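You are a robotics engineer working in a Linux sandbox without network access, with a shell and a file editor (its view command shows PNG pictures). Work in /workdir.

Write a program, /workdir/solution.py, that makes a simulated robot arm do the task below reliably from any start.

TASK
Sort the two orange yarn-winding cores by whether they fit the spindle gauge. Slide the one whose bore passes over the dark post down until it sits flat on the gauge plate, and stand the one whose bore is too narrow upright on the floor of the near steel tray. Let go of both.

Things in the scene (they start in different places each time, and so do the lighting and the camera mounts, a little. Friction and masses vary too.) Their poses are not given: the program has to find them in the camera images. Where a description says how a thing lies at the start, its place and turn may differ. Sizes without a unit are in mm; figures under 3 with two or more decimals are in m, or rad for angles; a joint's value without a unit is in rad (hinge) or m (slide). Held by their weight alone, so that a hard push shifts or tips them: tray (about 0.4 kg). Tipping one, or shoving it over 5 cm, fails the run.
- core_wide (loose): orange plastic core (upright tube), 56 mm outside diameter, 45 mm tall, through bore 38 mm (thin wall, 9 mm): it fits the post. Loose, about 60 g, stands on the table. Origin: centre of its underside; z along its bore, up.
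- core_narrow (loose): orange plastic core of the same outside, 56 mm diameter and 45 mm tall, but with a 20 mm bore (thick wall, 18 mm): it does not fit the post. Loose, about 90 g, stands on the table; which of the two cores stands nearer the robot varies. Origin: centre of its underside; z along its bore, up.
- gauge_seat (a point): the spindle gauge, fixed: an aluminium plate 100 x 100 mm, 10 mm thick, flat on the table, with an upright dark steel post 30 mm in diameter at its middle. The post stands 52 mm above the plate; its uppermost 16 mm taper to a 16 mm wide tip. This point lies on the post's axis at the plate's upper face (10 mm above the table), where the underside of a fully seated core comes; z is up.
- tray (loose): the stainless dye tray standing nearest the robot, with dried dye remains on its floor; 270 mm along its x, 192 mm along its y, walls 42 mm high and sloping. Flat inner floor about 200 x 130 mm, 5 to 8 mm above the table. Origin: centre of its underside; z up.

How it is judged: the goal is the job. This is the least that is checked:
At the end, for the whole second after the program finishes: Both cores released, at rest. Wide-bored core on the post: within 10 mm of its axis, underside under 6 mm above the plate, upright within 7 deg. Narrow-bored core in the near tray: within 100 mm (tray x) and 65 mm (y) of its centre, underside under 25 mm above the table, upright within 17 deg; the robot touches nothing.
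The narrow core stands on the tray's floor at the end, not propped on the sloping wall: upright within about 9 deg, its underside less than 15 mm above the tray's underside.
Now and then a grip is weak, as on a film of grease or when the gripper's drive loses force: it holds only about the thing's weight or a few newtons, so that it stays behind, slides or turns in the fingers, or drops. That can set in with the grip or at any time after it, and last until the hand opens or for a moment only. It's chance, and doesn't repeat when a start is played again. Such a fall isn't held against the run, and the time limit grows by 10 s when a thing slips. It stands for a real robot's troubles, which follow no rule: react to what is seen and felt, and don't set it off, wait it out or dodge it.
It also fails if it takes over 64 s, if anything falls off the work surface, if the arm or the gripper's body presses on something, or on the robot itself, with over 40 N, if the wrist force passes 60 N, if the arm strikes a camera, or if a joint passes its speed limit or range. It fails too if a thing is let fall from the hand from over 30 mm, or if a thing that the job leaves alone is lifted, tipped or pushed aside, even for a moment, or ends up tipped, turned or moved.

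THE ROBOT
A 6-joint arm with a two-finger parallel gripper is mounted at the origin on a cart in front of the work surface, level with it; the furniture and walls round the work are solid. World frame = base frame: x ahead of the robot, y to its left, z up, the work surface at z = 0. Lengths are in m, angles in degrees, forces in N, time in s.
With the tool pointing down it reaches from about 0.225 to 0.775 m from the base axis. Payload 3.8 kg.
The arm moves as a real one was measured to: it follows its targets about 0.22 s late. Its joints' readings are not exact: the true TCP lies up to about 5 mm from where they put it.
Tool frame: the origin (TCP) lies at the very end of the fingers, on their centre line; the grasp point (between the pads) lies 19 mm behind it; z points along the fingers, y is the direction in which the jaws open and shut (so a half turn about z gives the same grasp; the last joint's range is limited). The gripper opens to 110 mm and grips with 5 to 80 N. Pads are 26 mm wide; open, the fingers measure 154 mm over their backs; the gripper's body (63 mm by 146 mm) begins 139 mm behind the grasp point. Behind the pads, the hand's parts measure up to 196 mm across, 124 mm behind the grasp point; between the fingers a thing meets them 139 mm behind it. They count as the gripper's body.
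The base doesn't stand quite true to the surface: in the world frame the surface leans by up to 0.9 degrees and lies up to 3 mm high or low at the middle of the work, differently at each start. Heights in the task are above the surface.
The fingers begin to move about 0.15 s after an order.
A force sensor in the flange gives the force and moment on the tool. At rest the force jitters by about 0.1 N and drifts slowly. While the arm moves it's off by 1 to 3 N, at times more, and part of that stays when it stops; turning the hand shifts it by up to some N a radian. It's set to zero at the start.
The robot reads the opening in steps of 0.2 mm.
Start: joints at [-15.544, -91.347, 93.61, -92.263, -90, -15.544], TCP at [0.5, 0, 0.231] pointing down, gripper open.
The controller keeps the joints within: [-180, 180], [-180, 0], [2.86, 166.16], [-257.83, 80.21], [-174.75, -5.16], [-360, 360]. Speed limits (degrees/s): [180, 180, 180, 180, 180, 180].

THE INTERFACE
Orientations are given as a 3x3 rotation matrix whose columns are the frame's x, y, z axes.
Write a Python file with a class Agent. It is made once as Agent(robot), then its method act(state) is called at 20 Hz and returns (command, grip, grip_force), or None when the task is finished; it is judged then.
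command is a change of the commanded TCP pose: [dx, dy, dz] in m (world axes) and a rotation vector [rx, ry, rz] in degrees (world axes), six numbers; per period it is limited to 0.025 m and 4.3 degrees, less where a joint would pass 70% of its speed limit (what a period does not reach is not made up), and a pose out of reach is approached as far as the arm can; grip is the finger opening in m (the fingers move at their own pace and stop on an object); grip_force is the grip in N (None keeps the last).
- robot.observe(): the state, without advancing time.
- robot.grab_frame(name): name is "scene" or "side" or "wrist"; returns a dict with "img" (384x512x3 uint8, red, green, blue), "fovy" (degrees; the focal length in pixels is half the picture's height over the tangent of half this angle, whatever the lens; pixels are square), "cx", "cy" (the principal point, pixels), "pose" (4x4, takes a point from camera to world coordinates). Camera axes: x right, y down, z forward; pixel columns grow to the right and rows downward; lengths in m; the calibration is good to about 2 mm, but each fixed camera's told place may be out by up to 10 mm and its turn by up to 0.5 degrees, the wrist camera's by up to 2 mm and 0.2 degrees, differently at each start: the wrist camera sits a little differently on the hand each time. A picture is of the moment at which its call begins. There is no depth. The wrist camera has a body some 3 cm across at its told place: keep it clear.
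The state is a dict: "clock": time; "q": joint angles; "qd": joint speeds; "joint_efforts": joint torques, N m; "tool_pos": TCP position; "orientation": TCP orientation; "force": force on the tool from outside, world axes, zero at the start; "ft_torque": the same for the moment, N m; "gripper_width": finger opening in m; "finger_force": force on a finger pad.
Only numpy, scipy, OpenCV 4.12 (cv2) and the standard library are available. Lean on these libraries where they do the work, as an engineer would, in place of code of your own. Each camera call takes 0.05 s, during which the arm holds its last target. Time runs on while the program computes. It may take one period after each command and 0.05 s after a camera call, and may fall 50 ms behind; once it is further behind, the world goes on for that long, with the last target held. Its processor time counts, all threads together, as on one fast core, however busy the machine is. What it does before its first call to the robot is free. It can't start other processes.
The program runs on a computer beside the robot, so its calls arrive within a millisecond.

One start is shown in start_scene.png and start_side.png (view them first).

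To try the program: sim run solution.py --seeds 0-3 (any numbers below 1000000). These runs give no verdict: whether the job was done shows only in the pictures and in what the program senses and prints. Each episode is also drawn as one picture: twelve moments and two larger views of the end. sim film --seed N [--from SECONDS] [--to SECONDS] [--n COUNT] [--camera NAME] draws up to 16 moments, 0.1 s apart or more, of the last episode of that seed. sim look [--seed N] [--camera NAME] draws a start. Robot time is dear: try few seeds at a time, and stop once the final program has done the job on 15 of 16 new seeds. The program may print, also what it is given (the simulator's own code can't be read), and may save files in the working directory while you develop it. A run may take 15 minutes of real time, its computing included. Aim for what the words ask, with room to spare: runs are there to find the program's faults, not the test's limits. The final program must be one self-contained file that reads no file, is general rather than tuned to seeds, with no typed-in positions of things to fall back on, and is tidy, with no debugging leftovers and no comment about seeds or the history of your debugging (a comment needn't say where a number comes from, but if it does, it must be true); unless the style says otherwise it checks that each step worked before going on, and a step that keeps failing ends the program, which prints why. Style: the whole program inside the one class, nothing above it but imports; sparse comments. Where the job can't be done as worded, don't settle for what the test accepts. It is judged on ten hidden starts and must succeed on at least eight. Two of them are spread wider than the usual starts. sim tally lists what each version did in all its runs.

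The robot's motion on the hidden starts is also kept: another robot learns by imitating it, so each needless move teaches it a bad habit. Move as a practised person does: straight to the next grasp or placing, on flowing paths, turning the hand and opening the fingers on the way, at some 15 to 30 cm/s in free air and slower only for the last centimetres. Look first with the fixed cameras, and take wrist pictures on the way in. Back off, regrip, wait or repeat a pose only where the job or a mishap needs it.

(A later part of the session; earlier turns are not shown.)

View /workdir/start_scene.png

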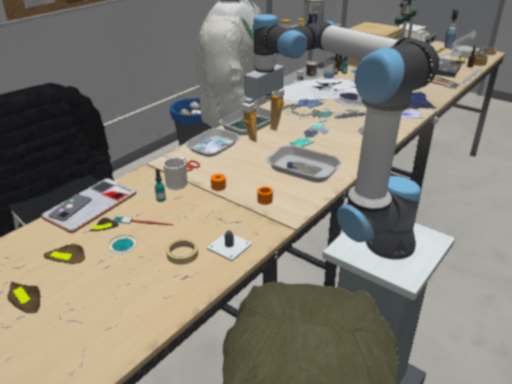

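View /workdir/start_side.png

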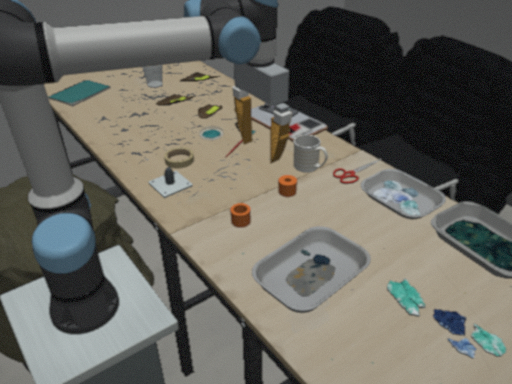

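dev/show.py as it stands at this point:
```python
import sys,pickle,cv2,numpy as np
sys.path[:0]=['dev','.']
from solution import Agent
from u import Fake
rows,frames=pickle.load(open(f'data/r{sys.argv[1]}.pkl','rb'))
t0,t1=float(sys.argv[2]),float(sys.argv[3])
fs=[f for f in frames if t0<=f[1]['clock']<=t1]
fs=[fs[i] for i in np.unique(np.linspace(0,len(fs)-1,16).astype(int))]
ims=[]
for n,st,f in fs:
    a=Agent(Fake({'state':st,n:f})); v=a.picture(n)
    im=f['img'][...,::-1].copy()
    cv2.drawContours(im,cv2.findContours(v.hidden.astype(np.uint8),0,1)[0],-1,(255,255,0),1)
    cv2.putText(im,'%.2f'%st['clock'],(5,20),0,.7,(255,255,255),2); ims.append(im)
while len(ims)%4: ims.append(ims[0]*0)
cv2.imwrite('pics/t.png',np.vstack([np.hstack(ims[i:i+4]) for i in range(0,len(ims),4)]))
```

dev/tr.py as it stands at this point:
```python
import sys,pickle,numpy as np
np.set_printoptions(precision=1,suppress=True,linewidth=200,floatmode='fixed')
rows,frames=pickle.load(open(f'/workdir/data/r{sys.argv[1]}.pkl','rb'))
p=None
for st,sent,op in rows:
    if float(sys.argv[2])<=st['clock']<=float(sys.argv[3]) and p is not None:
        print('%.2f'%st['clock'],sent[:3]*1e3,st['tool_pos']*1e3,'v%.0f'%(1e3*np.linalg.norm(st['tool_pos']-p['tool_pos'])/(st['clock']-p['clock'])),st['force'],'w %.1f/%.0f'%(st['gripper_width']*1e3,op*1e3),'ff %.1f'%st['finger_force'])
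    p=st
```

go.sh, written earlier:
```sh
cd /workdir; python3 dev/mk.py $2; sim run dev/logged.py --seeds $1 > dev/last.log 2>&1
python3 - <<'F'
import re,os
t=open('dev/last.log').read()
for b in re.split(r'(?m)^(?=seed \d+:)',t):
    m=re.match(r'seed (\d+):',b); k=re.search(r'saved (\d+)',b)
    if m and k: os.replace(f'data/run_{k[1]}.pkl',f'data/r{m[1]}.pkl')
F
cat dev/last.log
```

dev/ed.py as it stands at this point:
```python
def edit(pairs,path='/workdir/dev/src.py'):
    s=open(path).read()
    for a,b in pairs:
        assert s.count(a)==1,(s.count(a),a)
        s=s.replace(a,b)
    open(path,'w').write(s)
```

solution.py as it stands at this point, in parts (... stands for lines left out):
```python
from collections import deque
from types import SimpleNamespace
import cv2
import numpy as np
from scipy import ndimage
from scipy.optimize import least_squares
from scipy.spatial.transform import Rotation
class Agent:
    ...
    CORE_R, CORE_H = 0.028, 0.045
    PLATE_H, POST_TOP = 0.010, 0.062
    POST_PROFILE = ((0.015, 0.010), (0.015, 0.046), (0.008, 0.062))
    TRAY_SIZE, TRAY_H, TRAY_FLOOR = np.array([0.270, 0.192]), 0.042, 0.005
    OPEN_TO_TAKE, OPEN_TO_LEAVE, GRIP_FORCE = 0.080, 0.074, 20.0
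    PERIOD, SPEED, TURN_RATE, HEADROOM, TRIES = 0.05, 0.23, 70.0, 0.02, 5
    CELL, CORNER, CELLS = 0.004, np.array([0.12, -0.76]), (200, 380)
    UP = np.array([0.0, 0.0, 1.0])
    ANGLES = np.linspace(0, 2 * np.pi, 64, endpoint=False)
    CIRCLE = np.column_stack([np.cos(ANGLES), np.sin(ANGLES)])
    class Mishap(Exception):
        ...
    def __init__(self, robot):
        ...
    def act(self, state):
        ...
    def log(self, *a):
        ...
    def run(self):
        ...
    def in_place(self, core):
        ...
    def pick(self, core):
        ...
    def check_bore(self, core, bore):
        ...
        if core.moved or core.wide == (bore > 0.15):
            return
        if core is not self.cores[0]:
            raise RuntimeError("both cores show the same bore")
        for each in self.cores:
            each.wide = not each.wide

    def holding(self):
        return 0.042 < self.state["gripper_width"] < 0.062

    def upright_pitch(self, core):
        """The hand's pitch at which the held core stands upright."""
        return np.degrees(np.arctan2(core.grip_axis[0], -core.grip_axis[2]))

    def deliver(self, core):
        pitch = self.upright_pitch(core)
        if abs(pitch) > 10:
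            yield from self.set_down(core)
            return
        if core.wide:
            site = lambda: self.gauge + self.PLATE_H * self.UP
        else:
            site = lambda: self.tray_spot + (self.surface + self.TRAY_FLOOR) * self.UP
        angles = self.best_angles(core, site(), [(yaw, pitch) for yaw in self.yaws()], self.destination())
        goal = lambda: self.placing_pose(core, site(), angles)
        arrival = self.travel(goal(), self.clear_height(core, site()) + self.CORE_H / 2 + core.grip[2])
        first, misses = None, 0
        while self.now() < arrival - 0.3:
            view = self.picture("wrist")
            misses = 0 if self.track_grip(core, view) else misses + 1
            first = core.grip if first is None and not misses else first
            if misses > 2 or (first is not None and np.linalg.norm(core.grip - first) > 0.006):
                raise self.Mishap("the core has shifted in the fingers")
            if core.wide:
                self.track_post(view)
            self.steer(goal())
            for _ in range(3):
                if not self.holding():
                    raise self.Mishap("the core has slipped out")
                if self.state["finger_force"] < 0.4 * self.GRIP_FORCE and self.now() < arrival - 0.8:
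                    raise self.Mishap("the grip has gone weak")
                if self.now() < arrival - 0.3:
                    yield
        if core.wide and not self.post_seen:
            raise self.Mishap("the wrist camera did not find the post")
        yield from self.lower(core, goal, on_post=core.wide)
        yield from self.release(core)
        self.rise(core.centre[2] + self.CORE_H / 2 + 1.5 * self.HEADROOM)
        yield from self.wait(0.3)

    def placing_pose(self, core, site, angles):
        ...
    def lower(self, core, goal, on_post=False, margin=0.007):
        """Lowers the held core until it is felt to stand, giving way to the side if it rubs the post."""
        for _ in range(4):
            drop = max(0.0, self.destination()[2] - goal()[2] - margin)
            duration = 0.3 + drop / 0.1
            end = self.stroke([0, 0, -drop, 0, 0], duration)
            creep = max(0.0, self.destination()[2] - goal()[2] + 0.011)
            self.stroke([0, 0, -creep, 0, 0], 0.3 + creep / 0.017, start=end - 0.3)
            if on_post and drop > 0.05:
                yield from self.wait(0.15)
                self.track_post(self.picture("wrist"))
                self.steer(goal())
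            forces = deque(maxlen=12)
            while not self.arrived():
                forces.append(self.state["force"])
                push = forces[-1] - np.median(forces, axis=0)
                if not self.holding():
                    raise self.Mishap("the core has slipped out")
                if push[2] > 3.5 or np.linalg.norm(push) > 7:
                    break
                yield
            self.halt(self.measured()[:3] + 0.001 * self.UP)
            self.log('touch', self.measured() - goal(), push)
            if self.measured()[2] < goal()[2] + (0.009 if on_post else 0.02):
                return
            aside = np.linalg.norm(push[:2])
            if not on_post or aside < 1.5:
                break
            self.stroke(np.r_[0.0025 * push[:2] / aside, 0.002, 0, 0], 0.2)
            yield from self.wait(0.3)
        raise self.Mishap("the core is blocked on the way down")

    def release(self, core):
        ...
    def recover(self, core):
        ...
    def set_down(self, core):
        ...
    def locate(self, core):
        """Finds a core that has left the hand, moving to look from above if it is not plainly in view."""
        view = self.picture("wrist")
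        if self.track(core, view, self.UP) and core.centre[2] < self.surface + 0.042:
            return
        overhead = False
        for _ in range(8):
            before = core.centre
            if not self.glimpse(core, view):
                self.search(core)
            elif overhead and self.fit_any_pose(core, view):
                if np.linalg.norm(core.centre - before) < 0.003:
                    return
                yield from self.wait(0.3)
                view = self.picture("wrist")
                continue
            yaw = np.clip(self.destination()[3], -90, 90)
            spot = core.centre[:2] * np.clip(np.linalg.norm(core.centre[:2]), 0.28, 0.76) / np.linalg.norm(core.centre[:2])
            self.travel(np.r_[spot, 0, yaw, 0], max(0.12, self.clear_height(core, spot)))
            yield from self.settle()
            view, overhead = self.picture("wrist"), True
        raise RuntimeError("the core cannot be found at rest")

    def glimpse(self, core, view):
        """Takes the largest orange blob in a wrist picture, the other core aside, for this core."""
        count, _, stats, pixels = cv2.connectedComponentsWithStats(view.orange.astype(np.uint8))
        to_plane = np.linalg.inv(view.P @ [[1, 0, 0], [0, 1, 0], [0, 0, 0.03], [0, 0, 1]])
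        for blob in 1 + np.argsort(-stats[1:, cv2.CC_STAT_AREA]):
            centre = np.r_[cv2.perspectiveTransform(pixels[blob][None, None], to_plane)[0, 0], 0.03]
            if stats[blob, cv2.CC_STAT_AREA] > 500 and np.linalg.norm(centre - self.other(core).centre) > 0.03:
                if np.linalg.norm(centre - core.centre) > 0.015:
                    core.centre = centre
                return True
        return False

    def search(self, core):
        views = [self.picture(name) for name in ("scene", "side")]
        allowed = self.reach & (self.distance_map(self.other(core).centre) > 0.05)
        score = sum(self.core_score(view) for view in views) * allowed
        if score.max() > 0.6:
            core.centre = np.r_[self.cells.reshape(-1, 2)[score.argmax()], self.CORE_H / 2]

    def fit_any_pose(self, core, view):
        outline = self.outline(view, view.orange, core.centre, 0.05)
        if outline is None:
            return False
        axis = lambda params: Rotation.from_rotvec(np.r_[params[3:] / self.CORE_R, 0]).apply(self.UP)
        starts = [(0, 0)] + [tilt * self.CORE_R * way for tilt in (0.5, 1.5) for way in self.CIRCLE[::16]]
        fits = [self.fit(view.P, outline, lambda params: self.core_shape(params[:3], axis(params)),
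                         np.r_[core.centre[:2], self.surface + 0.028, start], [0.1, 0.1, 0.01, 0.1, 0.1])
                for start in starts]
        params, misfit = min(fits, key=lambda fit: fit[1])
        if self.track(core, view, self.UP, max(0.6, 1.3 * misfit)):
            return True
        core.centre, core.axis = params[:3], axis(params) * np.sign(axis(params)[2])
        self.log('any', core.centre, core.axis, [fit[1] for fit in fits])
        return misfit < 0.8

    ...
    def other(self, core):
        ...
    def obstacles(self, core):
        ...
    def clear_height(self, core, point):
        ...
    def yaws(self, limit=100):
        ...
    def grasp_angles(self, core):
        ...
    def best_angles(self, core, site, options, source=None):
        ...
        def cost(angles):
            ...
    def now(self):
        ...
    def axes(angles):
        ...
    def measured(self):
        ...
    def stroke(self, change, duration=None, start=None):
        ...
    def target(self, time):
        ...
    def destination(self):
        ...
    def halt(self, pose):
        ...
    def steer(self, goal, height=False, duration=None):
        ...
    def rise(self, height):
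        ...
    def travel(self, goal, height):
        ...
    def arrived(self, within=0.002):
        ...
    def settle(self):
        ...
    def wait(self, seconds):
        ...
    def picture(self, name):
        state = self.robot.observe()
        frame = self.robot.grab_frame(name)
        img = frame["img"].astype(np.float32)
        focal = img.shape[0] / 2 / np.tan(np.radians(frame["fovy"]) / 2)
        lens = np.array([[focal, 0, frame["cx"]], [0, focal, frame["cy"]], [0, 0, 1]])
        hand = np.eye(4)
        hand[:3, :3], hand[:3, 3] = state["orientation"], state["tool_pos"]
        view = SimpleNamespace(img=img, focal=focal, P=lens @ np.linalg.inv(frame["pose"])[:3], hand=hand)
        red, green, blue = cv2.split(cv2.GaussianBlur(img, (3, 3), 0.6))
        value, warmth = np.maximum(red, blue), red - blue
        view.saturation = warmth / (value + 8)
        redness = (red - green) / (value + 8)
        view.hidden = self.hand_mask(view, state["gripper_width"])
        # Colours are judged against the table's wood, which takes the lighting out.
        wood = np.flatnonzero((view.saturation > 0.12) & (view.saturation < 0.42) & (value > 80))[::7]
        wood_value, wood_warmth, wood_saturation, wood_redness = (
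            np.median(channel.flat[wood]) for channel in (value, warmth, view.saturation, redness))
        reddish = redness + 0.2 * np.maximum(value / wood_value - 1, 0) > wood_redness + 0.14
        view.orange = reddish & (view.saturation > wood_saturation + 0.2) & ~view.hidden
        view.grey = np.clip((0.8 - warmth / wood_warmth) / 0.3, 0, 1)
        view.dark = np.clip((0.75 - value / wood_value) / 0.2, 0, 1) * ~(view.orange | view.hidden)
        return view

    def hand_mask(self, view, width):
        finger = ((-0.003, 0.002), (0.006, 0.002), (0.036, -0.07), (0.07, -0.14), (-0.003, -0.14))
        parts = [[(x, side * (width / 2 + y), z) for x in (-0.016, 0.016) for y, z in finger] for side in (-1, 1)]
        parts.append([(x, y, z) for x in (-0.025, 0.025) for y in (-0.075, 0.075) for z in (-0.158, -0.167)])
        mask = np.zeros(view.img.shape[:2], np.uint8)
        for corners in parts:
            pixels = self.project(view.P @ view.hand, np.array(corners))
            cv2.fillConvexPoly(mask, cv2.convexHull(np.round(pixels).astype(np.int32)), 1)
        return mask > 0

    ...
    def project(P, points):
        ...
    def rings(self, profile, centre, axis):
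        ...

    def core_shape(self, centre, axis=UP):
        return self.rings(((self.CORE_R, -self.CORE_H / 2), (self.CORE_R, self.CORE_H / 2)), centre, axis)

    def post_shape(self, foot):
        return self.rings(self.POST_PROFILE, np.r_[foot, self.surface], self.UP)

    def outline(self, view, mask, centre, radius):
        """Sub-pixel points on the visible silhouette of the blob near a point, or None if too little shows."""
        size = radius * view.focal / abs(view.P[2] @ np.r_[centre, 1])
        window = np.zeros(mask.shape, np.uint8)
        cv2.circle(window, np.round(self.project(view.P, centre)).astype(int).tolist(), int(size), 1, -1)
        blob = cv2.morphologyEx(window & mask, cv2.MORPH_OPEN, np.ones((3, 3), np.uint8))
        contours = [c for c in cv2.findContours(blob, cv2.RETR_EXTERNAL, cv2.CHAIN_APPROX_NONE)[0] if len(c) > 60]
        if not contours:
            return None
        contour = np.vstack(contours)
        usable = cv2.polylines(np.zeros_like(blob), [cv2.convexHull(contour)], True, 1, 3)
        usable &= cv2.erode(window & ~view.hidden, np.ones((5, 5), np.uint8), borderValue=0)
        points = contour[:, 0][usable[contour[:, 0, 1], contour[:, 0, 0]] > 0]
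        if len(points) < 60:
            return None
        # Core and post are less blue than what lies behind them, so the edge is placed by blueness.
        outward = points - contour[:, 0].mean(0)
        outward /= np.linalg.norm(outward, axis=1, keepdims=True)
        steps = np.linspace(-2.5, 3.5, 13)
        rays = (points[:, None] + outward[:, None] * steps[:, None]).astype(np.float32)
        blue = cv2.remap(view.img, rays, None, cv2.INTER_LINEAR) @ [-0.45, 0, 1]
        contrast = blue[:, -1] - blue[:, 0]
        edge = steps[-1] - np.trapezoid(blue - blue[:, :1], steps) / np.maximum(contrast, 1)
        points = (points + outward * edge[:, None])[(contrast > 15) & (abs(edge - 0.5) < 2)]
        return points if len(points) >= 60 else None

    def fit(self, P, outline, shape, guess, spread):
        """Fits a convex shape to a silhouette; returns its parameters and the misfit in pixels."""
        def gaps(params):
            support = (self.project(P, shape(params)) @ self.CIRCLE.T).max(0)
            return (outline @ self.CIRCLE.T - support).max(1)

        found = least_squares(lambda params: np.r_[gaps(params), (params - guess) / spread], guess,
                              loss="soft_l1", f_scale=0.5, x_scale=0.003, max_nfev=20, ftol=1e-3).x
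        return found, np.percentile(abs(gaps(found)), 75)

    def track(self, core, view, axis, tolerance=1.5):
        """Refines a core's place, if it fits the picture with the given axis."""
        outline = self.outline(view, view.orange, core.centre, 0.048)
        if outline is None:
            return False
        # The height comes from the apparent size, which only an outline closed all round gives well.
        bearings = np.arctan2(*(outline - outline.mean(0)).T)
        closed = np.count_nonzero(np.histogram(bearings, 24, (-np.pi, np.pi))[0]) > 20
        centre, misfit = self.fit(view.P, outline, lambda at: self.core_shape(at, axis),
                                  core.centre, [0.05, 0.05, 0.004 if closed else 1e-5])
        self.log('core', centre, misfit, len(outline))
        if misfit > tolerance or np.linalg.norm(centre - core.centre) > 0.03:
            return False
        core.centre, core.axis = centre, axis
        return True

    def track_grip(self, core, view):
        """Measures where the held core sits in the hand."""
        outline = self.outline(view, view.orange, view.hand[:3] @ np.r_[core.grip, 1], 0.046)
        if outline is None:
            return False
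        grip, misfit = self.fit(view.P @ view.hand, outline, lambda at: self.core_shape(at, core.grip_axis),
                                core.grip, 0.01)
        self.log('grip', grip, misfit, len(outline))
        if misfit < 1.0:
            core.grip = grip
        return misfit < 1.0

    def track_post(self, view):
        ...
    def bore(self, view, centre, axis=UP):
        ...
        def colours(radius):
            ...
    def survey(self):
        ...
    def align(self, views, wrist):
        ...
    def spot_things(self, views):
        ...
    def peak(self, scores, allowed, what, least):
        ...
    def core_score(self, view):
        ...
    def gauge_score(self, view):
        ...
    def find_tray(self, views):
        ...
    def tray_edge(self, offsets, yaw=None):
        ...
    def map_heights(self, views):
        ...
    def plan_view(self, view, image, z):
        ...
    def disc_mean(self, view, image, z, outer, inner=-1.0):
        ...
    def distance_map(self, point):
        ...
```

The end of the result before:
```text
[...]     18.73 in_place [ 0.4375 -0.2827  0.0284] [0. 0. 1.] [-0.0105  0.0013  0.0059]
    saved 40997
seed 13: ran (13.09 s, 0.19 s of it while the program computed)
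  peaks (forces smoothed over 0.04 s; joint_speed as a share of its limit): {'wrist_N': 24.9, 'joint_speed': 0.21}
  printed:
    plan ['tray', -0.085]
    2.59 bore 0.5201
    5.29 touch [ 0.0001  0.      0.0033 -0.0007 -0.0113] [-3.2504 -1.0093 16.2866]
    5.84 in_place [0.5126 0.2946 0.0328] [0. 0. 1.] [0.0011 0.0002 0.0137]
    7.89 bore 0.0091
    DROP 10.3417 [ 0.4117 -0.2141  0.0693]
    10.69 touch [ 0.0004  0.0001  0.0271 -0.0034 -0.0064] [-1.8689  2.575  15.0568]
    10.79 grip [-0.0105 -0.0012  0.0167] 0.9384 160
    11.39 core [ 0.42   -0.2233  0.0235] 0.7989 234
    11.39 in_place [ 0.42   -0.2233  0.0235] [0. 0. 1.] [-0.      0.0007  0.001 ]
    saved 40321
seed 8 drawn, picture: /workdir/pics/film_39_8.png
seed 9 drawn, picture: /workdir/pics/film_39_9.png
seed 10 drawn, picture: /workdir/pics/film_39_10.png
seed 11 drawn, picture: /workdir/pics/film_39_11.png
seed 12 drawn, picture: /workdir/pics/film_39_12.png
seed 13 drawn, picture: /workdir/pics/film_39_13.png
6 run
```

```bash
cd /workdir; python3 dev/show.py 8 2.8 6.5; python3 dev/tr.py 9 0.3 2.7;  python3 dev/tr.py 9 11.3 15.0; python3 dev/tr.py 13 10.2 11.4
```

View /workdir/pics/t.png

```text
0.41 [499.9  -0.1 222.9] [500.0   0.0 231.1] v0 [-0.1  0.1  0.1] w 110.4/80 ff 0.0
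0.46 [499.8  -0.2 216.7] [500.0  -0.0 230.9] v4 [-0.3 -0.3  0.4] w 110.4/80 ff 0.0
0.51 [499.5  -0.5 199.9] [500.1  -0.1 230.0] v19 [-0.2 -0.6  0.3] w 110.4/80 ff 0.0
0.61 [499.2  -1.1 189.7] [500.0  -0.1 225.2] v48 [-0.3  0.5  0.0] w 88.0/80 ff 0.0
0.66 [498.9  -1.8 178.5] [500.1  -0.2 221.7] v69 [0.0 0.5 2.6] w 82.9/80 ff 0.0
0.71 [498.2  -3.1 156.6] [500.2  -0.4 216.0] v113 [-0.6  0.1  1.3] w 81.0/80 ff 0.0
0.81 [497.8  -4.0 142.5] [499.8  -0.9 200.4] v157 [-0.5  0.7 -0.5] w 80.0/80 ff 0.0
0.86 [497.4  -4.7 130.5] [499.8  -1.3 192.4] v160 [0.8 1.3 1.8] w 80.0/80 ff 0.0
0.91 [496.8  -6.1 108.5] [499.9  -1.9 182.4] v199 [0.9 0.9 1.4] w 80.0/80 ff 0.0
1.01 [496.5  -6.8  97.7] [499.2  -3.3 159.5] v230 [-0.4 -0.0 -2.6] w 80.0/80 ff 0.0
1.06 [496.2  -7.3  87.2] [498.9  -3.9 149.1] v209 [-0.7  0.2  1.1] w 80.0/80 ff 0.0
1.11 [495.8  -8.1  67.4] [498.8  -4.7 137.6] v229 [0.1 1.0 0.1] w 80.0/80 ff 0.0
1.21 [495.7  -8.3  58.6] [497.9  -6.0 114.5] v232 [-0.3  1.6 -1.4] w 80.0/80 ff 0.0
1.26 [495.6  -8.4  51.0] [497.7  -6.5 104.7] v198 [-0.8  0.8  0.2] w 80.0/80 ff 0.0
1.31 [495.6  -8.3  38.5] [497.6  -7.1  94.1] v211 [ 0.9  1.6 -1.0] w 80.0/80 ff 0.0
1.41 [495.6  -8.2  32.4] [496.8  -7.8  73.9] v202 [-0.0  1.9 -1.5] w 80.0/80 ff 0.0
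1.46 [495.6  -8.2  26.6] [496.5  -8.0  65.8] v162 [ 0.4  2.3 -0.3] w 80.0/80 ff 0.0
1.51 [495.6  -8.2  21.3] [496.5  -8.2  57.9] v159 [ 1.1  1.8 -0.9] w 80.0/80 ff 0.0
1.56 [495.6  -8.2  16.7] [496.3  -8.3  50.1] v154 [ 0.7  0.5 -1.1] w 80.0/80 ff 0.0
1.61 [495.6  -8.1  12.9] [496.2  -8.3  42.9] v144 [-0.0  1.1 -0.5] w 80.0/80 ff 0.0
1.66 [495.6  -8.1  10.1] [496.1  -8.3  36.3] v133 [-0.9  1.2 -0.1] w 80.0/80 ff 0.0
1.71 [495.6  -8.1   8.6] [496.0  -8.3  30.3] v121 [-0.3  1.2 -0.1] w 80.0/80 ff 0.0
1.76 [495.6  -8.1   8.2] [495.9  -8.2  24.9] v107 [ 0.5  0.8 -1.1] w 80.0/80 ff 0.0
1.81 [495.6  -8.1   8.2] [495.7  -8.2  20.3] v92 [-0.2  0.5 -0.3] w 80.0/80 ff 0.0
1.86 [495.6  -8.1   8.2] [495.6  -8.2  16.6] v74 [-0.1  1.2 -1.0] w 80.0/80 ff 0.0
1.91 [495.6  -8.1   8.2] [495.6  -8.2  13.9] v54 [-0.3  1.4 -0.4] w 80.0/80 ff 0.0
1.96 [495.6  -8.1   8.2] [495.6  -8.2  12.0] v38 [ 0.1  1.0 -0.6] w 80.0/30 ff 0.0
2.01 [495.6  -8.1   8.2] [495.5  -8.1  10.6] v27 [-0.1  1.0 -0.6] w 80.0/30 ff 0.0
2.06 [495.6  -8.1   8.2] [495.5  -8.1   9.8] v18 [-0.2  1.5 -0.7] w 80.0/30 ff 0.0
2.11 [495.6  -8.1   8.2] [495.5  -8.1   9.2] v11 [-0.1  1.6 -0.7] w 80.0/30 ff 0.0
2.16 [495.6  -8.1   8.2] [495.5  -8.1   8.8] v7 [ 0.1  1.3 -0.6] w 70.9/30 ff 0.0
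2.21 [495.6  -8.1   8.2] [495.5  -8.1   8.6] v5 [-0.5  4.0 -1.0] w 54.0/30 ff 6.1
2.26 [495.6  -8.1  12.5] [495.6  -8.2   8.5] v2 [-0.6  1.4  3.3] w 53.3/30 ff 20.0
2.36 [495.6  -8.0  17.8] [495.8  -8.2   8.4] v2 [-1.9  1.9  6.6] w 53.3/30 ff 20.0
2.41 [495.5  -7.8  24.8] [495.7  -8.2   8.6] v3 [ 0.5  1.8 -0.6] w 53.3/30 ff 20.0
2.46 [495.5  -7.6  42.3] [495.5  -8.1   9.4] v17 [-0.3  2.0 -1.6] w 53.3/30 ff 20.0
2.56 [495.5  -7.5  52.1] [495.5  -8.0  14.6] v53 [ 0.0  1.1 -1.1] w 53.3/30 ff 20.0
2.61 [495.5  -7.5  61.7] [495.4  -7.9  18.5] v77 [ 0.2  1.4 -3.3] w 53.3/30 ff 20.0
2.66 [495.5  -5.4  78.9] [495.4  -7.8  24.5] v120 [ 0.6  1.5 -1.5] w 53.3/30 ff 20.0
11.32 [500.0 262.2  20.2] [500.0 262.2  19.2] v16 [-7.3  4.8 16.4] w 53.3/74 ff 20.0
11.37 [500.0 262.2  20.2] [500.3 262.3  18.7] v12 [-9.3  3.7 24.7] w 53.3/74 ff 20.1
11.42 [500.0 262.2  20.2] [500.6 262.4  18.6] v6 [-10.2   3.3  27.0] w 53.3/74 ff 20.1
11.47 [500.0 262.2  20.2] [500.5 262.3  18.9] v6 [-6.8  4.4 15.4] w 53.3/74 ff 20.1
11.52 [500.0 262.2  21.3] [500.2 262.2  18.8] v7 [-3.9  4.1 -0.7] w 62.4/74 ff 0.0
11.57 [500.0 262.2  24.6] [499.9 262.0  19.0] v6 [-4.2  4.4 -0.7] w 69.9/74 ff 0.0
11.62 [500.0 262.2  29.8] [499.9 262.0  19.3] v8 [-4.4  4.4 -0.7] w 72.5/74 ff 0.0
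11.67 [500.0 262.2  36.6] [499.9 262.0  20.0] v13 [-4.5  4.7 -1.3] w 73.5/74 ff 0.0
11.72 [500.0 262.2  44.4] [499.8 262.0  21.4] v27 [-4.1  4.2 -1.9] w 73.7/74 ff 0.0
11.77 [500.0 262.2  52.7] [499.8 262.0  23.7] v48 [-3.9  4.8 -1.8] w 74.0/74 ff 0.0
11.82 [499.5 259.8  74.6] [499.8 262.0  27.3] v72 [-4.3  5.0 -1.4] w 74.0/80 ff 0.0
11.97 [499.0 256.8  79.3] [500.2 262.1  42.3] v100 [-3.6  4.6  0.4] w 74.0/80 ff 0.0
12.02 [498.2 252.6  81.9] [500.0 261.9  46.9] v92 [-3.7  4.7 -2.3] w 74.0/80 ff 0.0
12.07 [496.1 240.8  82.2] [499.8 261.2  53.6] v135 [-4.2  4.8 -1.7] w 74.0/80 ff 0.0
12.17 [494.7 233.3  82.1] [499.7 258.2  67.3] v140 [-4.0  5.0 -0.7] w 79.3/80 ff 0.0
12.22 [493.2 224.8  82.0] [499.3 255.8  72.1] v108 [-3.6  5.4 -0.6] w 79.8/80 ff 0.0
12.27 [489.6 205.1  81.7] [498.5 251.8  75.5] v107 [-3.5  5.2  0.2] w 80.0/80 ff 0.0
12.37 [487.6 194.0  81.5] [496.4 240.6  79.3] v120 [-3.7  5.2  0.5] w 80.0/80 ff 0.0
12.42 [485.5 182.2  81.3] [495.3 234.5  80.3] v125 [-4.6  7.0  0.1] w 80.0/80 ff 0.0
12.47 [481.5 160.5  81.0] [493.9 226.3  80.9] v166 [-4.4  7.0 -0.1] w 80.0/80 ff 0.0
12.57 [478.4 143.3  80.8] [490.6 207.1  81.4] v195 [-4.2  4.4  0.3] w 80.0/80 ff 0.0
12.62 [475.9 129.5  80.6] [489.0 197.9  81.5] v187 [-3.5  7.7 -1.5] w 80.0/80 ff 0.0
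12.67 [472.0 107.9  80.3] [487.1 186.9  81.5] v224 [-3.2  6.6 -0.6] w 80.0/80 ff 0.0
12.77 [468.2  87.1  80.0] [482.8 161.5  81.2] v258 [-3.4  3.0 -2.0] w 80.0/80 ff 0.0
12.82 [465.7  72.9  79.8] [480.7 150.0  81.1] v234 [-3.6  5.5 -1.1] w 80.0/80 ff 0.0
12.87 [461.7  51.2  79.4] [478.5 137.1  81.0] v262 [-3.9  6.1  0.2] w 80.0/80 ff 0.0
12.97 [458.2  31.8  79.2] [473.6 108.3  80.6] v292 [-4.0  3.0 -0.5] w 80.0/80 ff 0.0
13.02 [455.9  18.9  79.0] [471.2  95.7  80.4] v257 [-3.0  5.9 -0.2] w 80.0/80 ff 0.0
13.07 [452.0  -2.8  78.7] [468.8  82.1  80.2] v276 [-4.6  7.5 -0.2] w 80.0/80 ff 0.0
13.17 [449.5 -16.2  78.5] [463.7  53.4  79.7] v292 [-5.4  1.4 -0.0] w 80.0/80 ff 0.0
13.22 [447.7 -26.3  78.3] [461.3  41.0  79.5] v252 [-4.8  4.2  0.0] w 80.0/80 ff 0.0
13.27 [444.3 -44.3  78.1] [459.0  28.0  79.3] v264 [-3.9  4.5  0.3] w 80.0/80 ff 0.0
13.37 [442.4 -52.7  77.4] [454.3   2.8  78.9] v256 [-4.6  2.9 -0.1] w 80.0/80 ff 0.0
13.42 [440.6 -60.4  75.4] [452.2  -7.6  78.7] v213 [-4.7  6.0 -0.4] w 80.0/80 ff 0.0
13.47 [437.4 -72.4  68.4] [450.2 -18.3  78.5] v218 [-4.3  5.0 -1.1] w 80.0/80 ff 0.0
13.57 [436.4 -75.7  63.4] [446.1 -38.1  77.5] v202 [-4.0  4.2 -1.1] w 80.0/80 ff 0.0
13.62 [436.0 -77.1  57.8] [444.4 -46.0  76.5] v164 [-3.7  5.6  0.2] w 80.0/80 ff 0.0
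13.67 [435.9 -76.5  45.3] [442.7 -53.8  74.4] v163 [-3.7  4.4  0.3] w 80.0/80 ff 0.0
13.77 [435.8 -76.0  38.9] [439.5 -65.8  67.7] v141 [-3.6  4.2 -0.9] w 80.0/80 ff 0.0
13.82 [435.7 -75.6  32.8] [438.5 -69.6  63.9] v110 [-4.3  4.6  0.5] w 80.0/80 ff 0.0
13.87 [435.7 -75.1  27.1] [437.8 -72.2  58.9] v113 [-3.8  4.8  0.5] w 80.0/80 ff 0.0
13.92 [435.6 -74.7  21.8] [437.2 -73.7  53.1] v121 [-3.9  3.3 -0.2] w 80.0/80 ff 0.0
13.97 [435.6 -74.6  17.3] [436.8 -74.6  47.1] v122 [-3.2  4.2 -0.1] w 80.0/80 ff 0.0
14.02 [435.6 -74.6  13.6] [436.5 -75.0  41.1] v121 [-4.8  4.8  0.2] w 80.0/80 ff 0.0
14.07 [435.6 -74.6  11.0] [436.3 -75.1  35.3] v116 [-4.3  4.9 -0.3] w 80.0/80 ff 0.0
14.12 [435.6 -74.6   9.5] [436.1 -75.1  29.8] v109 [-4.1  5.7 -0.0] w 80.0/80 ff 0.0
14.17 [435.6 -74.6   9.3] [436.0 -75.0  24.9] v99 [-4.3  4.4 -1.3] w 80.0/80 ff 0.0
14.22 [435.6 -74.6   9.3] [435.8 -74.9  20.6] v85 [-4.4  4.6 -0.8] w 80.0/80 ff 0.0
14.27 [435.6 -74.6   9.3] [435.7 -74.9  17.1] v69 [-4.4  5.3 -1.1] w 80.0/80 ff 0.0
14.32 [435.6 -74.6   9.3] [435.6 -74.8  14.6] v52 [-3.6  5.2 -1.1] w 80.0/80 ff 0.0
14.37 [435.6 -74.6   9.3] [435.7 -74.8  12.9] v34 [-3.6  4.6 -0.8] w 80.0/30 ff 0.0
14.42 [435.6 -74.6   9.3] [435.6 -74.8  11.6] v26 [-3.4  4.6 -0.8] w 80.0/30 ff 0.0
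14.47 [435.6 -74.6   9.3] [435.6 -74.8  10.8] v17 [-3.8  4.3 -0.8] w 80.0/30 ff 0.0
14.52 [435.6 -74.6   9.3] [435.6 -74.8  10.2] v11 [-3.8  4.5 -0.7] w 80.0/30 ff 0.0
14.57 [435.6 -74.6   9.3] [435.6 -74.7   9.9] v7 [-3.7  4.6 -0.1] w 70.9/30 ff 0.0
14.62 [435.6 -74.6  13.7] [435.6 -74.8   9.7] v4 [-3.7  4.8  1.5] w 54.5/30 ff 21.7
14.72 [435.5 -74.8  18.9] [435.7 -74.8   9.6] v1 [-5.1  5.1  5.4] w 54.5/30 ff 20.0
14.77 [435.5 -75.1  25.7] [435.6 -74.8   9.8] v4 [-3.5  4.3 -1.3] w 54.5/30 ff 20.0
14.82 [435.3 -75.5  42.2] [435.4 -74.7  10.7] v19 [-4.0  4.7 -1.5] w 54.5/30 ff 20.0
14.92 [435.3 -75.6  50.7] [435.4 -74.9  16.1] v54 [-2.9  4.9 -1.4] w 54.5/30 ff 20.0
14.97 [435.6 -76.0  58.6] [435.3 -75.0  19.8] v75 [-3.5  5.3 -3.0] w 54.5/30 ff 20.0
10.24 [ 408.5 -221.5   60.0] [ 415.0 -205.8   73.2] v129 [0.8 0.1 0.1] w 53.3/30 ff 20.0
10.29 [ 408.5 -221.5   55.2] [ 413.1 -210.5   71.6] v107 [0.1 0.1 0.5] w 53.3/30 ff 20.0
10.34 [ 408.5 -221.5   50.3] [ 411.7 -214.1   69.3] v89 [-0.2 -0.5  0.7] w 53.3/30 ff 20.0
10.39 [ 408.5 -221.5   45.2] [ 410.6 -216.6   66.5] v79 [ 0.3 -0.7  0.4] w 53.3/30 ff 20.0
10.44 [ 408.5 -221.5   40.3] [ 410.0 -218.4   63.1] v77 [0.4 0.3 0.1] w 53.3/30 ff 20.0
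10.49 [ 408.5 -221.5   35.7] [ 409.5 -219.5   59.2] v81 [ 0.8 -0.6  0.6] w 53.3/30 ff 20.0
10.54 [ 408.5 -221.5   31.4] [ 409.2 -220.3   55.0] v86 [-0.3  0.2  1.6] w 57.8/30 ff 0.0
10.59 [ 408.5 -221.5   27.5] [ 409.1 -220.8   50.5] v90 [ 0.5 -0.8  1.0] w 59.5/30 ff 0.0
10.64 [ 408.5 -221.5   24.3] [ 408.9 -221.1   46.0] v91 [ 0.9 -0.1  0.6] w 60.2/30 ff 0.0
10.69 [ 408.8 -221.3   42.5] [ 408.8 -221.3   41.5] v90 [-1.5  2.5 15.6] w 52.1/30 ff 23.3
10.74 [ 408.8 -221.3   42.5] [ 409.3 -221.7   37.8] v75 [-2.3  5.4 24.0] w 52.3/74 ff 20.2
10.84 [ 408.8 -221.3   42.5] [ 409.4 -221.9   36.0] v17 [1.4 0.9 5.4] w 52.3/74 ff 20.0
10.89 [ 408.8 -221.3   42.5] [ 408.9 -221.5   36.9] v21 [ 0.3  0.6 -1.2] w 52.3/74 ff 19.9
10.94 [ 408.8 -221.3   42.5] [ 408.8 -221.4   38.2] v26 [ 0.6  0.6 -0.2] w 52.3/74 ff 19.9
10.99 [ 408.8 -221.3   42.5] [ 408.8 -221.4   39.4] v24 [0.4 0.3 0.4] w 61.5/74 ff 0.0
11.04 [ 408.8 -221.3   43.5] [ 408.9 -221.5   40.3] v18 [0.4 1.0 0.0] w 69.6/74 ff 0.0
11.09 [ 408.8 -221.3   46.3] [ 408.9 -221.5   40.9] v12 [0.2 0.7 0.1] w 72.5/74 ff 0.0
11.14 [ 408.8 -221.3   50.5] [ 408.9 -221.4   41.4] v9 [ 0.6  0.7 -0.3] w 73.5/74 ff 0.0
11.19 [ 408.8 -221.3   55.8] [ 408.8 -221.4   42.0] v12 [ 0.5  0.3 -0.4] w 73.7/74 ff 0.0
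11.24 [ 408.8 -221.3   61.3] [ 408.8 -221.3   43.1] v23 [ 0.5  0.7 -0.5] w 74.0/74 ff 0.0
11.29 [ 408.8 -221.3   66.4] [ 408.7 -221.3   45.1] v39 [ 1.0  1.3 -0.4] w 74.0/74 ff 0.0
11.34 [ 408.8 -221.3   72.9] [ 408.8 -221.3   48.0] v57 [ 0.8  0.1 -0.5] w 74.0/74 ff 0.0
```

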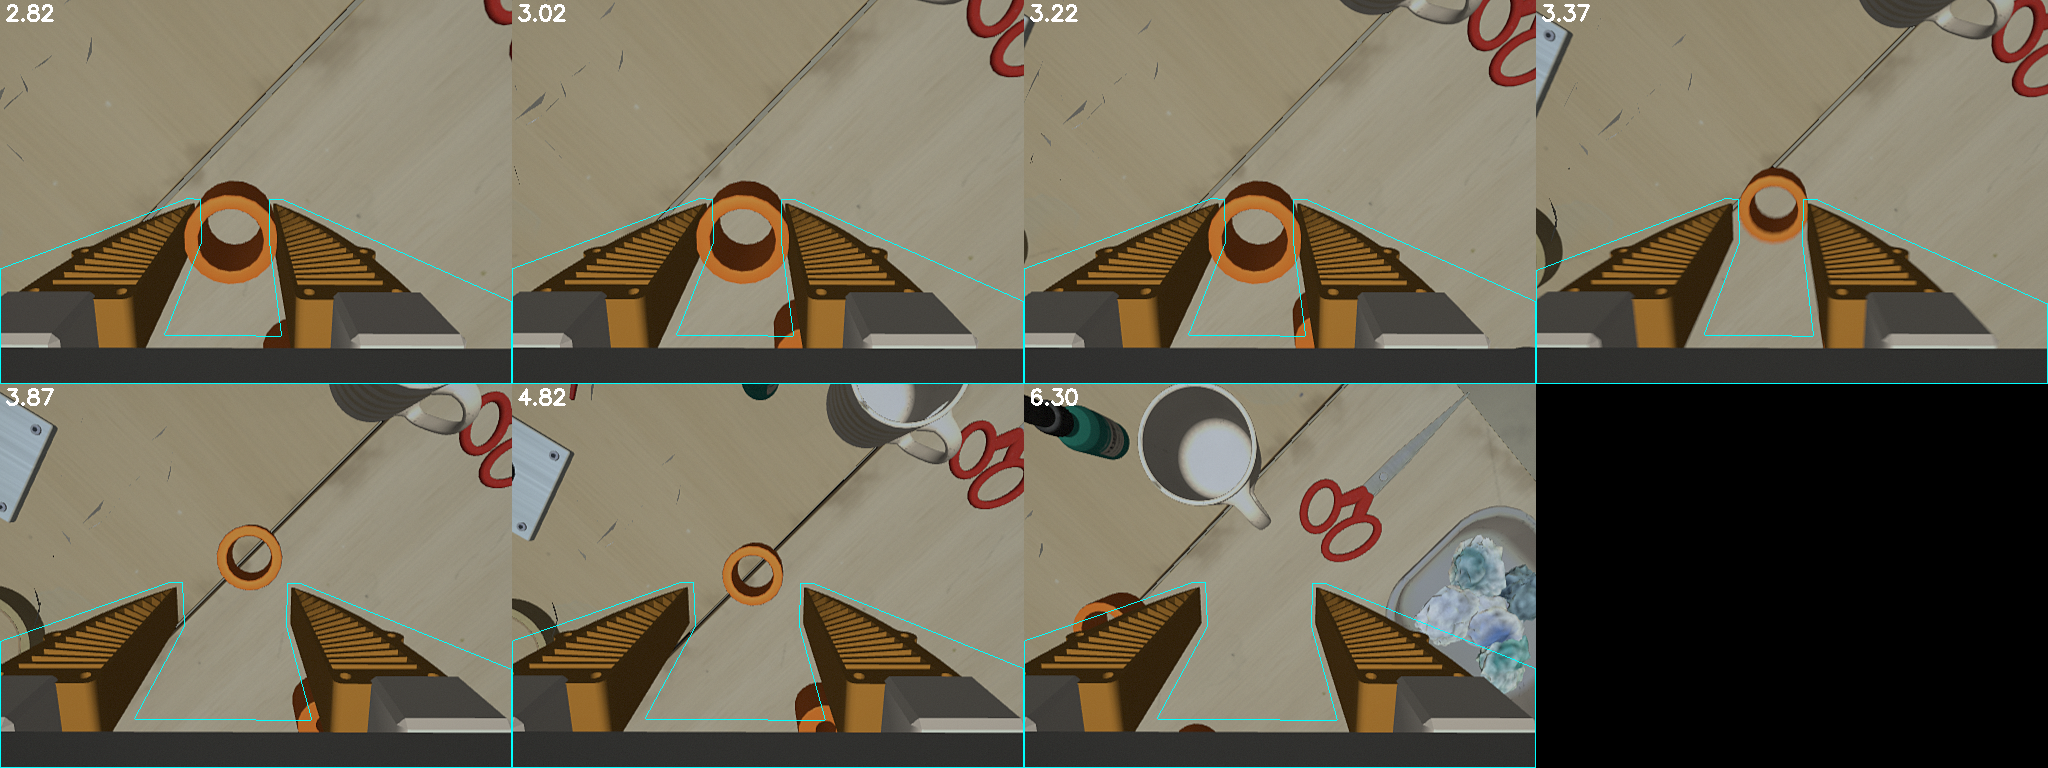

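```bash
cd /workdir; python3 - <<'E'
import sys; sys.path.insert(0,'dev')
from ed import edit
s=open('dev/src.py').read()
i=s.index("    def glimpse(self"); j=s.index("    def search(self")
s=s[:i]+'''    def glimpse(self, core, view):
        """Takes the orange blob nearest the hand, the other core aside, for this core."""
        _, _, stats, pixels = cv2.connectedComponentsWithStats(view.orange.astype(np.uint8))
        to_plane = np.linalg.inv(view.P @ [[1, 0, 0], [0, 1, 0], [0, 0, 0.03], [0, 0, 1]])
        spots = [spot for spot, area in zip(self.project(np.insert(to_plane, 2, 0, axis=1), np.insert(pixels, 2, 0, axis=1))[1:], stats[1:, cv2.CC_STAT_AREA])
                 if area > 500 and np.linalg.norm(spot - self.other(core).centre[:2]) > 0.04]
        if spots:
            core.centre = np.r_[min(spots, key=lambda spot: np.linalg.norm(spot - view.hand[:2, 3])), 0.03]
        return bool(spots)

'''+s[j:]
s=s.replace('''        spots = [spot for spot, area in zip(self.project(np.insert(to_plane, 2, 0, axis=1), np.insert(pixels, 2, 0, axis=1))[1:], stats[1:, cv2.CC_STAT_AREA])
''','''        spots = [spot for spot, area in zip(cv2.perspectiveTransform(pixels[None], to_plane)[0, 1:], stats[1:, -1])
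''')
open('dev/src.py','w').write(s)
edit([
("""        reddish = redness + 0.2 * np.maximum(value / wood_value - 1, 0) > wood_redness + 0.14
        view.orange = reddish & (view.saturation > wood_saturation + 0.2) & ~view.hidden
""","""        hue = (redness + 0.2 * np.maximum(value / wood_value - 1, 0) > wood_redness + 0.14) & (redness < 0.8 * view.saturation)
        view.orange = hue & (view.saturation > wood_saturation + 0.2) & ~view.hidden
"""),
("""        mask = np.zeros(view.img.shape[:2], np.uint8)
        for corners in parts:
            pixels = self.project(view.P @ view.hand, np.array(corners))
            cv2.fillConvexPoly(mask, cv2.convexHull(np.round(pixels).astype(np.int32)), 1)
        return mask > 0
""","""        return np.any([self.silhouette(view, part @ view.hand[:3, :3].T + view.hand[:3, 3]) for part in parts], axis=0)

    def silhouette(self, view, points):
        mask = np.zeros(view.img.shape[:2], np.uint8)
        if np.all(points @ view.P[2, :3] + view.P[2, 3] > 0.01):
            cv2.fillConvexPoly(mask, cv2.convexHull(np.round(self.project(view.P, points)).astype(np.int32)), 1)
        return mask > 0
"""),
("def outline(self, view, mask, centre, radius):","def outline(self, view, mask, centre, radius, avoid=None):"),
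("""        blob = cv2.morphologyEx(window & mask""","""        if avoid is not None:
            window[avoid] = 0
        blob = cv2.morphologyEx(window & mask"""),
("""    def fit(self, P, outline""","""    def core_outline(self, view, core, centre):
        other = self.rings(((0.033, -0.027), (0.033, 0.027)), self.other(core).centre, self.UP)
        avoid = self.silhouette(view, other) & ~self.silhouette(view, self.core_shape(centre))
        return self.outline(view, view.orange, centre, 0.048, avoid)

    def fit(self, P, outline"""),
("self.outline(view, view.orange, core.centre, 0.05)","self.core_outline(view, core, core.centre)"),
("self.outline(view, view.orange, core.centre, 0.048)","self.core_outline(view, core, core.centre)"),
("self.outline(view, view.orange, view.hand[:3] @ np.r_[core.grip, 1], 0.046)","self.core_outline(view, core, view.hand[:3] @ np.r_[core.grip, 1])"),
("""        core.centre, core.axis = params[:3], axis(params) * np.sign(axis(params)[2])
        self.log('any', core.centre, core.axis, [fit[1] for fit in fits])
        return misfit < 0.8""","""        self.log('any', params[:3], axis(params), misfit)
        if misfit < 1.2:
            core.centre, core.axis = params[:3], axis(params) * np.sign(axis(params)[2])
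        return misfit < 1.2"""),
("self.track(core, view, self.UP, max(0.6, 1.3 * misfit))","self.track(core, view, self.UP, np.clip(1.3 * misfit, 0.8, 1.5))"),
("""            yield

    def holding(self):""","""            yield
        core.blocked_yaws.clear()

    def holding(self):"""),
("""        overhead = False
        for _ in range(8):
            before = core.centre
""","""        overhead, before = False, np.full(3, np.inf)
        for _ in range(12):
"""),
("""                    return
                yield from self.wait(0.3)
""","""                    return
                before = core.centre
                yield from self.wait(0.25)
"""),
("        if misfit < 1.0:\n            core.grip = grip\n        return misfit < 1.0","""        seen = misfit < 1.2 and grip[2] < self.CORE_H / 2
        if seen:
            core.grip = grip
        return seen"""),
])
E
cat >> dev/drop.py <<'E'
    def grasp_angles(s,core):
        if s.plan and 'ends' in s.plan and core.axis[2]<.3:
            s.plan.remove('ends'); core.blocked_yaws.append(np.degrees(np.arctan2(core.axis[1],core.axis[0])))
        return super().grasp_angles(core)
    def track_post(s,view):
        if s.plan[0]!='bias' or s.cores[0].__dict__.get('n',0)>1: return super().track_post(view)
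        if s.post_seen: s.gauge=s.gauge-np.r_[s.plan[1:3],0]
        super().track_post(view)
        if s.post_seen: s.gauge=s.gauge+np.r_[s.plan[1:3],0]
    def grip(s,core):
        core.n=core.__dict__.get('n',0)+1
        yield from super().grip(core)
E
echo '{"42302":["post",0.33],"41083":["bias",0.005,0.006],"41856":["bias",-0.015,0.0],"43442":["tray",0.1,"ends"]}' > dev/plan.json
bash dev/go.sh 8-11 dev/drop.py | grep -vE '^ +[0-9.]+ (core|grip|post) .* 0\.[0-6][0-9]* [0-9]+$'
```

```text
seed 8: ran (19.37 s, 0.28 s of it while the program computed)
  peaks (forces smoothed over 0.04 s; joint_speed as a share of its limit): {'wrist_N': 20.55, 'joint_speed': 0.29}
  printed:
    plan ['post', 0.33]
    2.17 bore 0.4041
    DROP 3.025 [0.6022 0.0722 0.0564]
    Recovering: the grip has gone weak
    3.92 core [0.5999 0.0666 0.0183] 12.3681 73
    4.88 core [0.6133 0.118  0.0171] 0.9282 177
    4.88 any [0.6142 0.1177 0.0211] [0.0202 0.0782 0.9967] 0.224
    5.22 core [0.6134 0.118  0.0172] 0.8554 175
    5.22 any [0.6142 0.1177 0.0208] [0.0182 0.0792 0.9967] 0.2369
    5.22 in_place [0.6142 0.1177 0.0208] [0.0182 0.0792 0.9967] [ 0.1002 -0.2423 -0.0017]
    10.53 touch [ 0.0003  0.0002  0.0028  0.0011 -0.0303] [-2.1615 -0.5052 12.6146]
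    11.07 in_place [0.513  0.3572 0.0309] [0. 0. 1.] [0.0007 0.0002 0.0126]
    13.93 bore 0.0125
    16.93 touch [ 0.      0.0001  0.0022 -0.0003 -0.0091] [0.2496 1.0942 5.1268]
    17.48 core [ 0.557  -0.2805  0.0242] 0.9581 255
    17.48 in_place [ 0.557  -0.2805  0.0242] [0. 0. 1.] [-0.011  -0.0005  0.0017]
    saved 42302
seed 9: ran (15.12 s, 0.17 s of it while the program computed)
  peaks (forces smoothed over 0.04 s; joint_speed as a share of its limit): {'wrist_N': 23.92, 'joint_speed': 0.28}
  printed:
    plan ['bias', 0.005, 0.006]
    1.98 bore 0.3294
    4.67 touch [ 0.0002 -0.0009  0.043  -0.0028  0.026 ] [ -2.3426 -11.1842   7.6276]
    6.72 touch [-0.0039 -0.0061 -0.003  -0.0343  0.2573] [-3.5686 -1.9184  5.9786]
    7.28 in_place [0.5015 0.2643 0.0297] [0. 0. 1.] [-0.0028 -0.0058  0.0115]
    9.93 bore 0.0095
    12.68 touch [ 0.      0.0001  0.0022  0.003  -0.0039] [0.0033 1.6118 5.1713]
    13.22 core [ 0.5443 -0.2257  0.025 ] 0.9729 254
    13.22 in_place [ 0.5443 -0.2257  0.025 ] [0. 0. 1.] [-0.0117 -0.0017  0.0025]
    saved 41083
seed 10: ran (25.22 s, 0.17 s of it while the program computed)
  peaks (forces smoothed over 0.04 s; joint_speed as a share of its limit): {'wrist_N': 28.1, 'joint_speed': 0.35}
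  printed:
    plan ['bias', -0.015, 0.0]
    2.62 bore 0.4167
    5.47 touch [-0.0001 -0.0003  0.0488  0.0299 -0.0079] [-5.8976 -2.7993 20.0129]
    5.57 grip [ 0.001   0.0018 -0.0182] 0.7593 145
    6.47 touch [-0.0022 -0.0018  0.055   0.0196 -0.0202] [-3.4758 -1.2795 19.1637]
    6.57 grip [ 0.0008  0.0019 -0.0194] 1.0367 149
    7.32 touch [-0.0045 -0.0024  0.0566  0.0189 -0.0038] [-0.3914 -0.4417  5.9324]
    7.42 grip [ 0.0007  0.0018 -0.0194] 1.041 148
    8.22 touch [-0.0041 -0.0023  0.0561  0.0189 -0.0203] [-2.6234 -0.7365 13.54  ]
    8.32 grip [ 0.0007  0.0019 -0.0197] 1.1131 149
    Recovering: the core is blocked on the way down
    8.82 grip [ 0.001   0.0018 -0.0184] 0.9177 146
    11.17 touch [ 0.0002  0.0001  0.0053  0.0189 -0.0179] [-0.5439  0.2882 10.4101]
    11.62 in_place [0.3411 0.312  0.022 ] [0. 0. 1.] [-0.082  -0.0018  0.0037]
    14.02 post [0.4426 0.3132] 1.1805 177
    14.22 post [0.4427 0.3131] 1.2527 183
    14.42 post [0.442  0.3133] 1.035 162
    14.62 post [0.441  0.3137] 0.7393 133
    16.32 touch [-0.     -0.      0.0045  0.0192  0.0148] [-2.6859 -0.6407 11.2829]
    16.87 in_place [0.4395 0.3153 0.033 ] [0. 0. 1.] [0.0011 0.0003 0.0147]
    19.77 bore 0.0188
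    22.77 touch [ 0.0001  0.0001  0.0012  0.0206 -0.0098] [0.3409 1.7595 7.5498]
    23.32 in_place [ 0.464  -0.2765  0.0215] [0. 0. 1.] [-0.012  -0.0005 -0.001 ]
    saved 41856
seed 11: ran (22.34 s, 0.24 s of it while the program computed)
  peaks (forces smoothed over 0.04 s; joint_speed as a share of its limit): {'wrist_N': 25.48, 'joint_speed': 0.33}
  printed:
    plan ['tray', 0.1, 'ends']
    2.38 bore 0.4625
    4.13 post [0.4159 0.2247] 1.0581 140
    4.33 post [0.417  0.2236] 1.1739 120
    5.78 touch [ 0.     -0.      0.0018  0.0037  0.005 ] [-1.4255 -0.9513  4.6541]
    6.33 in_place [0.42   0.2219 0.0255] [0. 0. 1.] [0.0011 0.0004 0.0127]
    7.18 core [0.6373 0.0649 0.0128] 0.8724 136
    7.38 core [0.6352 0.0658 0.0128] 1.0574 99
    8.48 bore 0.0073
    Recovering: the grip has gone weak
    9.83 touch [-0.0011 -0.0016 -0.0054  0.0002 -0.0151] [-0.7553  0.0277  5.436 ]
    10.28 in_place [0.6313 0.0705 0.0183] [0. 0. 1.] [ 0.1713  0.2585 -0.0042]
    DROP 12.4833 [ 0.5763 -0.0071  0.0639]
    Recovering: the core has slipped out
    15.04 in_place [ 0.5284 -0.0543  0.015 ] [0. 0. 1.] [ 0.0684  0.1337 -0.0075]
    19.94 touch [ 0.0004  0.0004  0.0007 -0.0018 -0.0092] [ 0.2042  2.6479 11.4528]
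    20.49 core [ 0.449  -0.1867  0.0204] 0.7385 264
    20.49 in_place [ 0.449  -0.1867  0.0204] [0. 0. 1.] [-0.011   0.0013 -0.0021]
    saved 43442
seed 8 drawn, picture: /workdir/pics/film_43_8.png
seed 9 drawn, picture: /workdir/pics/film_43_9.png
seed 10 drawn, picture: /workdir/pics/film_43_10.png
seed 11 drawn, picture: /workdir/pics/film_43_11.png
4 run
```

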